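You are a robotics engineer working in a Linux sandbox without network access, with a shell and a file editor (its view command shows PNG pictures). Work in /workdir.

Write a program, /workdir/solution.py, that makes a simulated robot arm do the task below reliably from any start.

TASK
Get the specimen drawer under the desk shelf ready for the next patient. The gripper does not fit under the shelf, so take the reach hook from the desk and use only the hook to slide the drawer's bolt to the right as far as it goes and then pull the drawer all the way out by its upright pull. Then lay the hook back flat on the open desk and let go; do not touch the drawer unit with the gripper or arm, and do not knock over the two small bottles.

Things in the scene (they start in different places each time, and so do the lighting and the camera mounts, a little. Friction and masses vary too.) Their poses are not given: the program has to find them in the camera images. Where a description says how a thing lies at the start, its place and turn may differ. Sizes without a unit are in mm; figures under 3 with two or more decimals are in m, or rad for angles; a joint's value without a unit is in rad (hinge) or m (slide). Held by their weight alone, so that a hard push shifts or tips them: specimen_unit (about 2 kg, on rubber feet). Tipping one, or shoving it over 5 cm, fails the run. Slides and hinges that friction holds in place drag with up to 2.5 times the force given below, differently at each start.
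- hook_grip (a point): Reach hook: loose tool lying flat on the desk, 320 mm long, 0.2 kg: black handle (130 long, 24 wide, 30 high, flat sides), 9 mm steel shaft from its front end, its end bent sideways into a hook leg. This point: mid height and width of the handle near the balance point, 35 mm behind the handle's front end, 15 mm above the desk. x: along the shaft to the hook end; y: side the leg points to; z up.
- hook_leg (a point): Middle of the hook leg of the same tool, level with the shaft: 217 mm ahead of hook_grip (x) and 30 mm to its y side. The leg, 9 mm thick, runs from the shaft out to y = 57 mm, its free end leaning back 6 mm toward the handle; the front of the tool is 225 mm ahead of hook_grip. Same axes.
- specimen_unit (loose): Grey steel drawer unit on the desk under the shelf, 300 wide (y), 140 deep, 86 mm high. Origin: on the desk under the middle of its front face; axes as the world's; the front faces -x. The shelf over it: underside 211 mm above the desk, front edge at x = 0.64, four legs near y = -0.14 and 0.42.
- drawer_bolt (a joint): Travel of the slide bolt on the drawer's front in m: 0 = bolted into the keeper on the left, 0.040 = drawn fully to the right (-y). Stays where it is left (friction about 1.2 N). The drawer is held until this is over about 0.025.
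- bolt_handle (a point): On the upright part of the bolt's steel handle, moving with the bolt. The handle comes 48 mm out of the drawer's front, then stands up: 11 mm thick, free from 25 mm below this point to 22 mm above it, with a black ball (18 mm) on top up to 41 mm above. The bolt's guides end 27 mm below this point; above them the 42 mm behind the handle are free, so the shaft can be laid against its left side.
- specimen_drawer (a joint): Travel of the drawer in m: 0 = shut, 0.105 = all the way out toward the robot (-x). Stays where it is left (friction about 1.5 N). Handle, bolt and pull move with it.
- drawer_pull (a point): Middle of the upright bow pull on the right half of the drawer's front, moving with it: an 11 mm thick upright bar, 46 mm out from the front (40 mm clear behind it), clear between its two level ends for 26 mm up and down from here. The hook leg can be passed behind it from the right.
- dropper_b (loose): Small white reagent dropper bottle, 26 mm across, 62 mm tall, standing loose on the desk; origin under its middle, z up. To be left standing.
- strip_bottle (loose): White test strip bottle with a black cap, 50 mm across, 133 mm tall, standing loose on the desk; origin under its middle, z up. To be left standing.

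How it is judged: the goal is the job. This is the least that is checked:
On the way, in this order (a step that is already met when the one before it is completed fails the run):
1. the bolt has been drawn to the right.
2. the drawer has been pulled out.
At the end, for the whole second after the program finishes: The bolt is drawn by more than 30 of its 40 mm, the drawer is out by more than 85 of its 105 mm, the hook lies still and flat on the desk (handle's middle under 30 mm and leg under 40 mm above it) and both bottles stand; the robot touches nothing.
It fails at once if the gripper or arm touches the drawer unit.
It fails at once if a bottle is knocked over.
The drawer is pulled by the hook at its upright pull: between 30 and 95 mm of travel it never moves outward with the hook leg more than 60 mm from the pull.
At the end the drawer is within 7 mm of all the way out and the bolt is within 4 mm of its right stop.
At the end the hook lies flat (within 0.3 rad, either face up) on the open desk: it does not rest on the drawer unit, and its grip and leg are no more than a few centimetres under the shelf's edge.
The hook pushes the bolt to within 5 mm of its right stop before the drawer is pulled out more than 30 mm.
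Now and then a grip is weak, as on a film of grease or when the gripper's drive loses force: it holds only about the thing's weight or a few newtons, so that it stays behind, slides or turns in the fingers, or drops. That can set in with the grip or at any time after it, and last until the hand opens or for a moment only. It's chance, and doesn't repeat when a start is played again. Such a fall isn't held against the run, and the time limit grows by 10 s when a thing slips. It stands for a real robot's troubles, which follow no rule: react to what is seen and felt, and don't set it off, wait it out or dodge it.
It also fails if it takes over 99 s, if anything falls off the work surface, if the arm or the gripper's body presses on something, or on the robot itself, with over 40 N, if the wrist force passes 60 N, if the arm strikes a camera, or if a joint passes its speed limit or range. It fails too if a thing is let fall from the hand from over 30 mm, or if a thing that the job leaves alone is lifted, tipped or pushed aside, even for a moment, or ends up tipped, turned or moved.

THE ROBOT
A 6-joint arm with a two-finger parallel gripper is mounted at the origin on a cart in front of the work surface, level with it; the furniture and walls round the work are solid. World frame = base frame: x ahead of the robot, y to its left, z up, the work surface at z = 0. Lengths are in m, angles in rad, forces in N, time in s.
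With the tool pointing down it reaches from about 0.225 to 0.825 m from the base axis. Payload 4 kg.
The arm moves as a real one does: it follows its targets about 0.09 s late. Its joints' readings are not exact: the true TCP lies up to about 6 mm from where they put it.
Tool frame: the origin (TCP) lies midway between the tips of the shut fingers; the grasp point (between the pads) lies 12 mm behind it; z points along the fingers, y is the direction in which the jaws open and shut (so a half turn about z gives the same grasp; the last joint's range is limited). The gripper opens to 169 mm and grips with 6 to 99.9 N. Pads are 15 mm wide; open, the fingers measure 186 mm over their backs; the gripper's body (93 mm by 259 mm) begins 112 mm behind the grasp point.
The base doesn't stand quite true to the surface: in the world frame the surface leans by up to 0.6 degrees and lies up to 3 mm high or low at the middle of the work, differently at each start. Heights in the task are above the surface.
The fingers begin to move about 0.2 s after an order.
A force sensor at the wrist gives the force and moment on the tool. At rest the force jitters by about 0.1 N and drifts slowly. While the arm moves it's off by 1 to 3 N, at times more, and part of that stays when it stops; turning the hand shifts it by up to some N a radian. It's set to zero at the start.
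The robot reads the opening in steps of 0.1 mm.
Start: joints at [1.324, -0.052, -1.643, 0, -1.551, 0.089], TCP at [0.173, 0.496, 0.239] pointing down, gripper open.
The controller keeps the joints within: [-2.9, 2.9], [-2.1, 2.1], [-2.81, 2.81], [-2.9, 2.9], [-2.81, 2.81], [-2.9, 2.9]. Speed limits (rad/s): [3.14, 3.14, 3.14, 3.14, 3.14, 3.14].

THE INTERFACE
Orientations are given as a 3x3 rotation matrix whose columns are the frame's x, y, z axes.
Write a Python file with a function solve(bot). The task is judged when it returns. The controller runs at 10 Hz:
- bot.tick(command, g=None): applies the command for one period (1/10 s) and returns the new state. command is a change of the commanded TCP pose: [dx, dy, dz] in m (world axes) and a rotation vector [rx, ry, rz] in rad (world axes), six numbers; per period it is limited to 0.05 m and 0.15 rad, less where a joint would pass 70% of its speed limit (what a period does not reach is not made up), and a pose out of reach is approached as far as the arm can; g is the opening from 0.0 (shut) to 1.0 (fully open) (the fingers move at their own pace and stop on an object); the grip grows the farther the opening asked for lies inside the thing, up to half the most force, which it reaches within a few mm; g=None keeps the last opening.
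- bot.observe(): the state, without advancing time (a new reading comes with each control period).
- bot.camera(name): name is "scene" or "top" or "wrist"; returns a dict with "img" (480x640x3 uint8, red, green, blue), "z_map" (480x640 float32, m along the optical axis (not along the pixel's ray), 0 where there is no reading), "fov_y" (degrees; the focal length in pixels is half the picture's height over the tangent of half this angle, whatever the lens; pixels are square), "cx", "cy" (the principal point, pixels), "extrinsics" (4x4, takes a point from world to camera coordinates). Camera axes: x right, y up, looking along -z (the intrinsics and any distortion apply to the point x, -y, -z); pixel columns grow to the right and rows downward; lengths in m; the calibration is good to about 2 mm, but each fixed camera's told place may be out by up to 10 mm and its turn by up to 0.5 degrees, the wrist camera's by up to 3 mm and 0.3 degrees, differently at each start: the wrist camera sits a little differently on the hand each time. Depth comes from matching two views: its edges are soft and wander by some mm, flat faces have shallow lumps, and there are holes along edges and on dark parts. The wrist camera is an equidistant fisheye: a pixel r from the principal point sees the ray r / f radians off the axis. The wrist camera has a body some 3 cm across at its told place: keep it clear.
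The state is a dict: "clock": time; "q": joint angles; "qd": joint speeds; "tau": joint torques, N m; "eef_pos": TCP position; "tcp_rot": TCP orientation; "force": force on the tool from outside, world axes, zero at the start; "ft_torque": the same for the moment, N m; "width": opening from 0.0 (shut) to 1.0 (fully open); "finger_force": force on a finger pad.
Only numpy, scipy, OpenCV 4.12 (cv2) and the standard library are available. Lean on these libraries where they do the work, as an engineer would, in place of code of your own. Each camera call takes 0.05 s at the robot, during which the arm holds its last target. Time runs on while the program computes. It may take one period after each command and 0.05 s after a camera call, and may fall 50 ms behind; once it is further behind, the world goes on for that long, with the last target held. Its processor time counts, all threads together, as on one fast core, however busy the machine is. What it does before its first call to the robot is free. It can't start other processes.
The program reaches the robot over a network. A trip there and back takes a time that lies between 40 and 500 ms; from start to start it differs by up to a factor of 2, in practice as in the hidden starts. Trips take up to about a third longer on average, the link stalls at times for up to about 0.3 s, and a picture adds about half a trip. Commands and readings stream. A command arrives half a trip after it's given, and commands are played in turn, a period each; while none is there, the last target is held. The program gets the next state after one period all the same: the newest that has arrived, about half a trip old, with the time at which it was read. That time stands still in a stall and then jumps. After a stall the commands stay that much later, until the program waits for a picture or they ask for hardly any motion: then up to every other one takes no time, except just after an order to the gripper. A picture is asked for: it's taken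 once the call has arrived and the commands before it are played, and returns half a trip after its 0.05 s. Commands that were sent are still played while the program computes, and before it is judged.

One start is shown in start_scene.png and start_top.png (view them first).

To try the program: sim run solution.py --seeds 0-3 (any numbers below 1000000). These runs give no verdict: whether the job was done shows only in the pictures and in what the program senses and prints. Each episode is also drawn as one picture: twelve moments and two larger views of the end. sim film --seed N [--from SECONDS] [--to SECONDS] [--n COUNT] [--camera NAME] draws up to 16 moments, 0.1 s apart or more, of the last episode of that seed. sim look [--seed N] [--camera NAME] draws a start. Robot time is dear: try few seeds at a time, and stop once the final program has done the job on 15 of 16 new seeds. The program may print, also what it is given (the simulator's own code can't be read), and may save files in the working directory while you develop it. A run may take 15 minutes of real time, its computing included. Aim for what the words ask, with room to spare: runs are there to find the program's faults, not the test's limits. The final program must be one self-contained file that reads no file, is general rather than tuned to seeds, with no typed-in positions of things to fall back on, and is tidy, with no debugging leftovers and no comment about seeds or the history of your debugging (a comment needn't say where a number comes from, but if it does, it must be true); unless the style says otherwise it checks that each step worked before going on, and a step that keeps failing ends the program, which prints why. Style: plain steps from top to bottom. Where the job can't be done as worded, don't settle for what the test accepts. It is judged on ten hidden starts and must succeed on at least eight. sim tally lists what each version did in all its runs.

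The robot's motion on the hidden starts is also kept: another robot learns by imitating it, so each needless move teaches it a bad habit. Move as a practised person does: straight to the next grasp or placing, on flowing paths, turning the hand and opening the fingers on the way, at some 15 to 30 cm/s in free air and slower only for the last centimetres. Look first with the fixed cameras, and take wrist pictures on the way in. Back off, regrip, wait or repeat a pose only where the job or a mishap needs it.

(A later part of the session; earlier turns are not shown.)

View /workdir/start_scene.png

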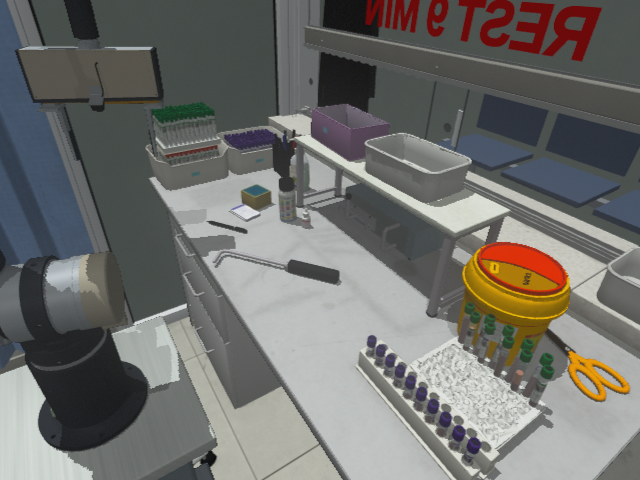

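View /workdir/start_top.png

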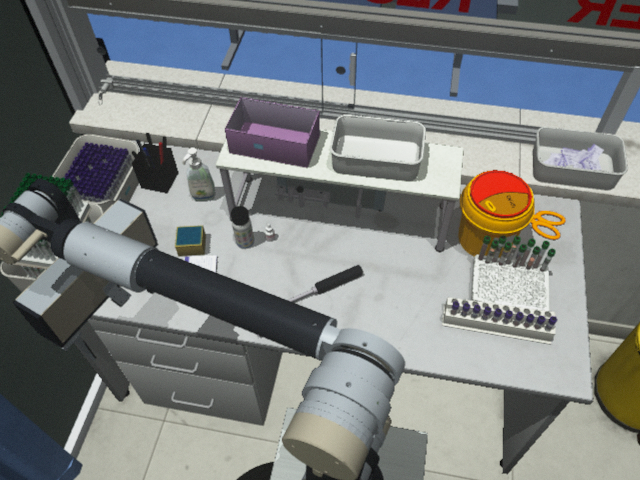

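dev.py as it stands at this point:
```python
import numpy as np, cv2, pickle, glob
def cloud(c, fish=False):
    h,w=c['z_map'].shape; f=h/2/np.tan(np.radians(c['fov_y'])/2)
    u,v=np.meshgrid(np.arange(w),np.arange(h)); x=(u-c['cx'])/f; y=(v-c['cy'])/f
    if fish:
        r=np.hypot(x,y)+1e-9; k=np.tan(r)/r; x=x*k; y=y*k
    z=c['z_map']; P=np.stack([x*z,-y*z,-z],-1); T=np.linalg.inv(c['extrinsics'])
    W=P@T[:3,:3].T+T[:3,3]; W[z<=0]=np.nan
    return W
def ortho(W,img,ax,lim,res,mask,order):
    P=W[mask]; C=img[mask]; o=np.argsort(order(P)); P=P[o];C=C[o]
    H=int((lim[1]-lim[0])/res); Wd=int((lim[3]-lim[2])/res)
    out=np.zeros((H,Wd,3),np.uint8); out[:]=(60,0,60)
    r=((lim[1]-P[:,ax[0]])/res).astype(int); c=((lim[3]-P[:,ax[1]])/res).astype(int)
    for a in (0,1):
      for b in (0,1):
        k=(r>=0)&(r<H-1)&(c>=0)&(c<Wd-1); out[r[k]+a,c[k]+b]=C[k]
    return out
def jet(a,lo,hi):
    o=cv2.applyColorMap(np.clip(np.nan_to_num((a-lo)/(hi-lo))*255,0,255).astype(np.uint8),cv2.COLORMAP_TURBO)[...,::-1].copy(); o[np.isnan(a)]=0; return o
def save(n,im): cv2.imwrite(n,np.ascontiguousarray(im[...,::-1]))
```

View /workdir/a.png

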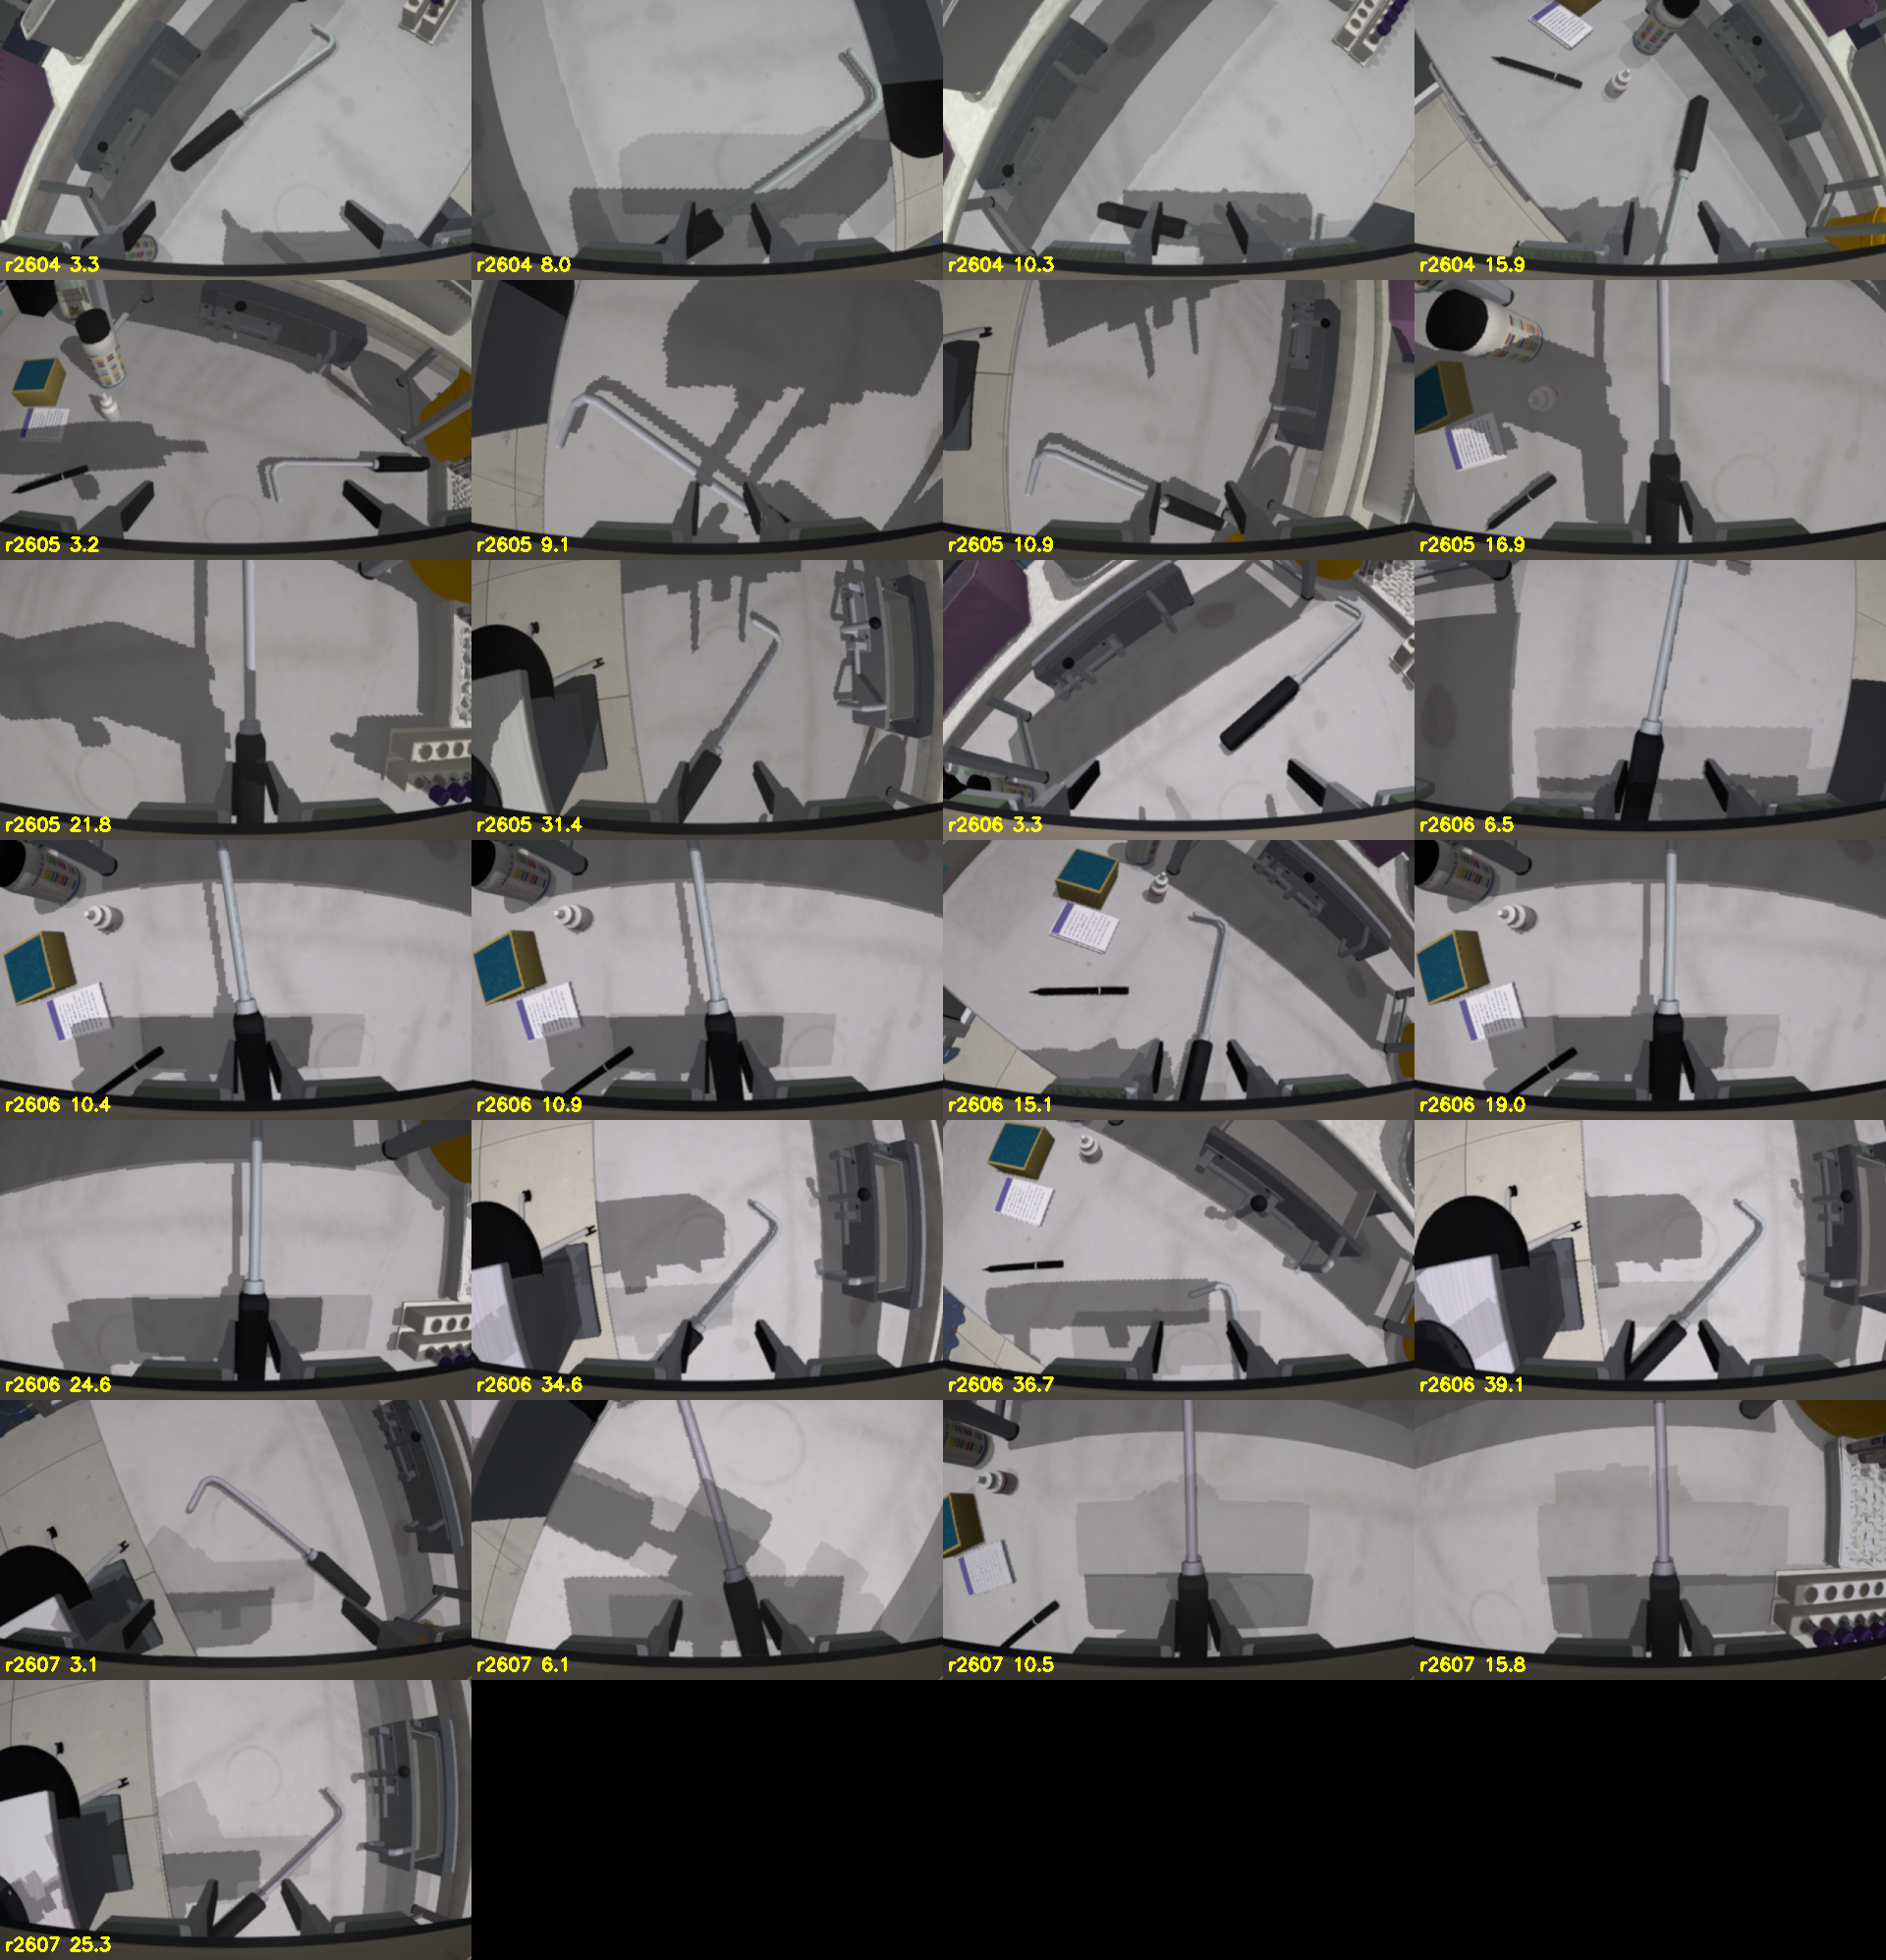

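```bash
cd /workdir; cat > an.py <<'E'
from dev import *
import sys, solution as S
np.set_printoptions(precision=3,suppress=True,linewidth=220)
for f in sys.argv[1:]:
    rec=pickle.load(open(f,'rb')); print(f)
    qd=np.array([r[4]['qd'] for r in rec]); q=np.array([r[4]['q'] for r in rec]); t=np.array([r[4]['clock'] for r in rec])
    print(' qd max',abs(qd).max(0),t[abs(qd).argmax(0)],' q',q.min(0),q.max(0))
    for i,r in enumerate(rec):
        if r[0]=='c' and 'look' in r[1]:
            v=S.View(r[3],True); k=S.find_desk(v)
            try: print('  bars',r[4]['clock'],*S.find_bars(v,k))
            except S.Mishap as e: print(e)
        if r[0]=='t' and r[1].endswith('lay_down/let_go/tick'):
            j=i
            while rec[j][4]['width']*169<35: j+=1
            a=[x[4] for x in rec[i:j] if x[4]['finger_force']>30][-2:]; b=[x[4] for x in rec[j:j+2]]
            d=lambda n: np.mean([x[n] for x in a],0)-np.mean([x[n] for x in b],0)
            R=r[4]['tcp_rot']; print('  release dF',R.T@d('force'),'dT',R.T@d('ft_torque'))
E
python3 an.py data/r*
```

```text
data/r2539_4808.pkl
 qd max [0.728 0.891 0.47  0.302 0.253 1.261] [ 3.783 25.458  1.108  3.892 24.958 22.85 ]  q [ 0.09  -0.832 -2.403 -0.209 -1.549 -1.136] [ 1.324  0.181 -1.643  0.004 -1.108  0.596]
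  bars 2.7583 [0.72  0.078 0.005 0.005 0.    0.   ] 0.158948893412515
  release dF [0.033 0.133 2.308] dT [-0.015  0.064  0.004]
  bars 25.9667 [0.613 0.076 0.004 0.002 0.    0.   ] 0.12040111198171521
data/r2604_9270.pkl
 qd max [1.096 0.908 0.587 0.883 0.535 1.489] [15.442 16.8   16.917 15.442  7.517 11.142]  q [ 0.153 -0.835 -2.542 -0.58  -1.549 -0.059] [ 1.325  0.105 -1.645  0.482 -0.743  2.897]
  bars 3.2833 [0.706 0.109 0.007 0.007 0.    0.   ] 0.15467700166866832
  bars 10.2917 [0.708 0.108 0.007 0.011 0.    0.   ] 0.15437480940471737
  bars 15.95 [0.706 0.112 0.009 0.005 0.    0.   ] 0.15508627335641387
data/r2605_9171.pkl
 qd max [0.908 1.746 1.022 1.031 0.839 2.194] [ 3.942 10.317 10.267  3.942  5.742  4.25 ]  q [-0.224 -0.993 -2.563 -0.499 -1.549 -2.846] [ 1.322  0.14  -1.645  0.252 -0.663  0.673]
  bars 3.1583 [0.716 0.072 0.008 0.011 0.    0.   ] 0.15814645372065628
  bars 10.8917 [0.714 0.067 0.008 0.006 0.    0.   ] 0.15865104168381922
  release dF [ -1.344  -2.6   -16.414] dT [ 0.476 -0.341  0.002]
  bars 31.375 [0.609 0.068 0.007 0.004 0.    0.   ] 0.12034510053330552
data/r2606_9125.pkl
 qd max [0.836 0.75  0.562 0.905 0.392 1.438] [16.017 35.65   4.358 16.017  4.267 38.433]  q [ 0.111 -0.665 -2.413 -0.475 -1.549 -1.086] [ 1.322  0.195 -1.645  0.048 -0.909  1.773]
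  bars 3.2917 [0.726 0.085 0.008 0.009 0.    0.   ] 0.15783247199970674
  release dF [ 0.378 -0.254  2.614] dT [0.028 0.079 0.004]
  bars 15.0833 [0.729 0.09  0.009 0.014 0.    0.   ] 0.15808290233284703
  release dF [-0.098  0.189  2.425] dT [-0.012  0.061 -0.001]
  bars 34.6417 [0.621 0.09  0.008 0.011 0.    0.   ] 0.11835450385238545
  bars 36.6833 [ 0.621  0.088  0.006 -0.003  0.     0.   ] 0.11900689341480031
  bars 39.1167 [0.621 0.089 0.008 0.003 0.    0.   ] 0.12093965539154292
data/r2607_1478.pkl
 qd max [0.821 1.001 0.527 0.514 0.241 2.03 ] [3.933 3.967 1.117 3.858 2.658 3.933]  q [-0.002 -0.832 -2.401 -0.168 -1.549 -2.308] [ 1.325  0.115 -1.645  0.054 -1.116  0.511]
  bars 3.075 [0.719 0.032 0.007 0.008 0.    0.   ] 0.15421870853608127
  release dF [ 0.197 -0.119  2.476] dT [-0.008  0.067 -0.   ]
  bars 25.2583 [0.614 0.029 0.006 0.007 0.    0.   ] 0.1201194712147686
```

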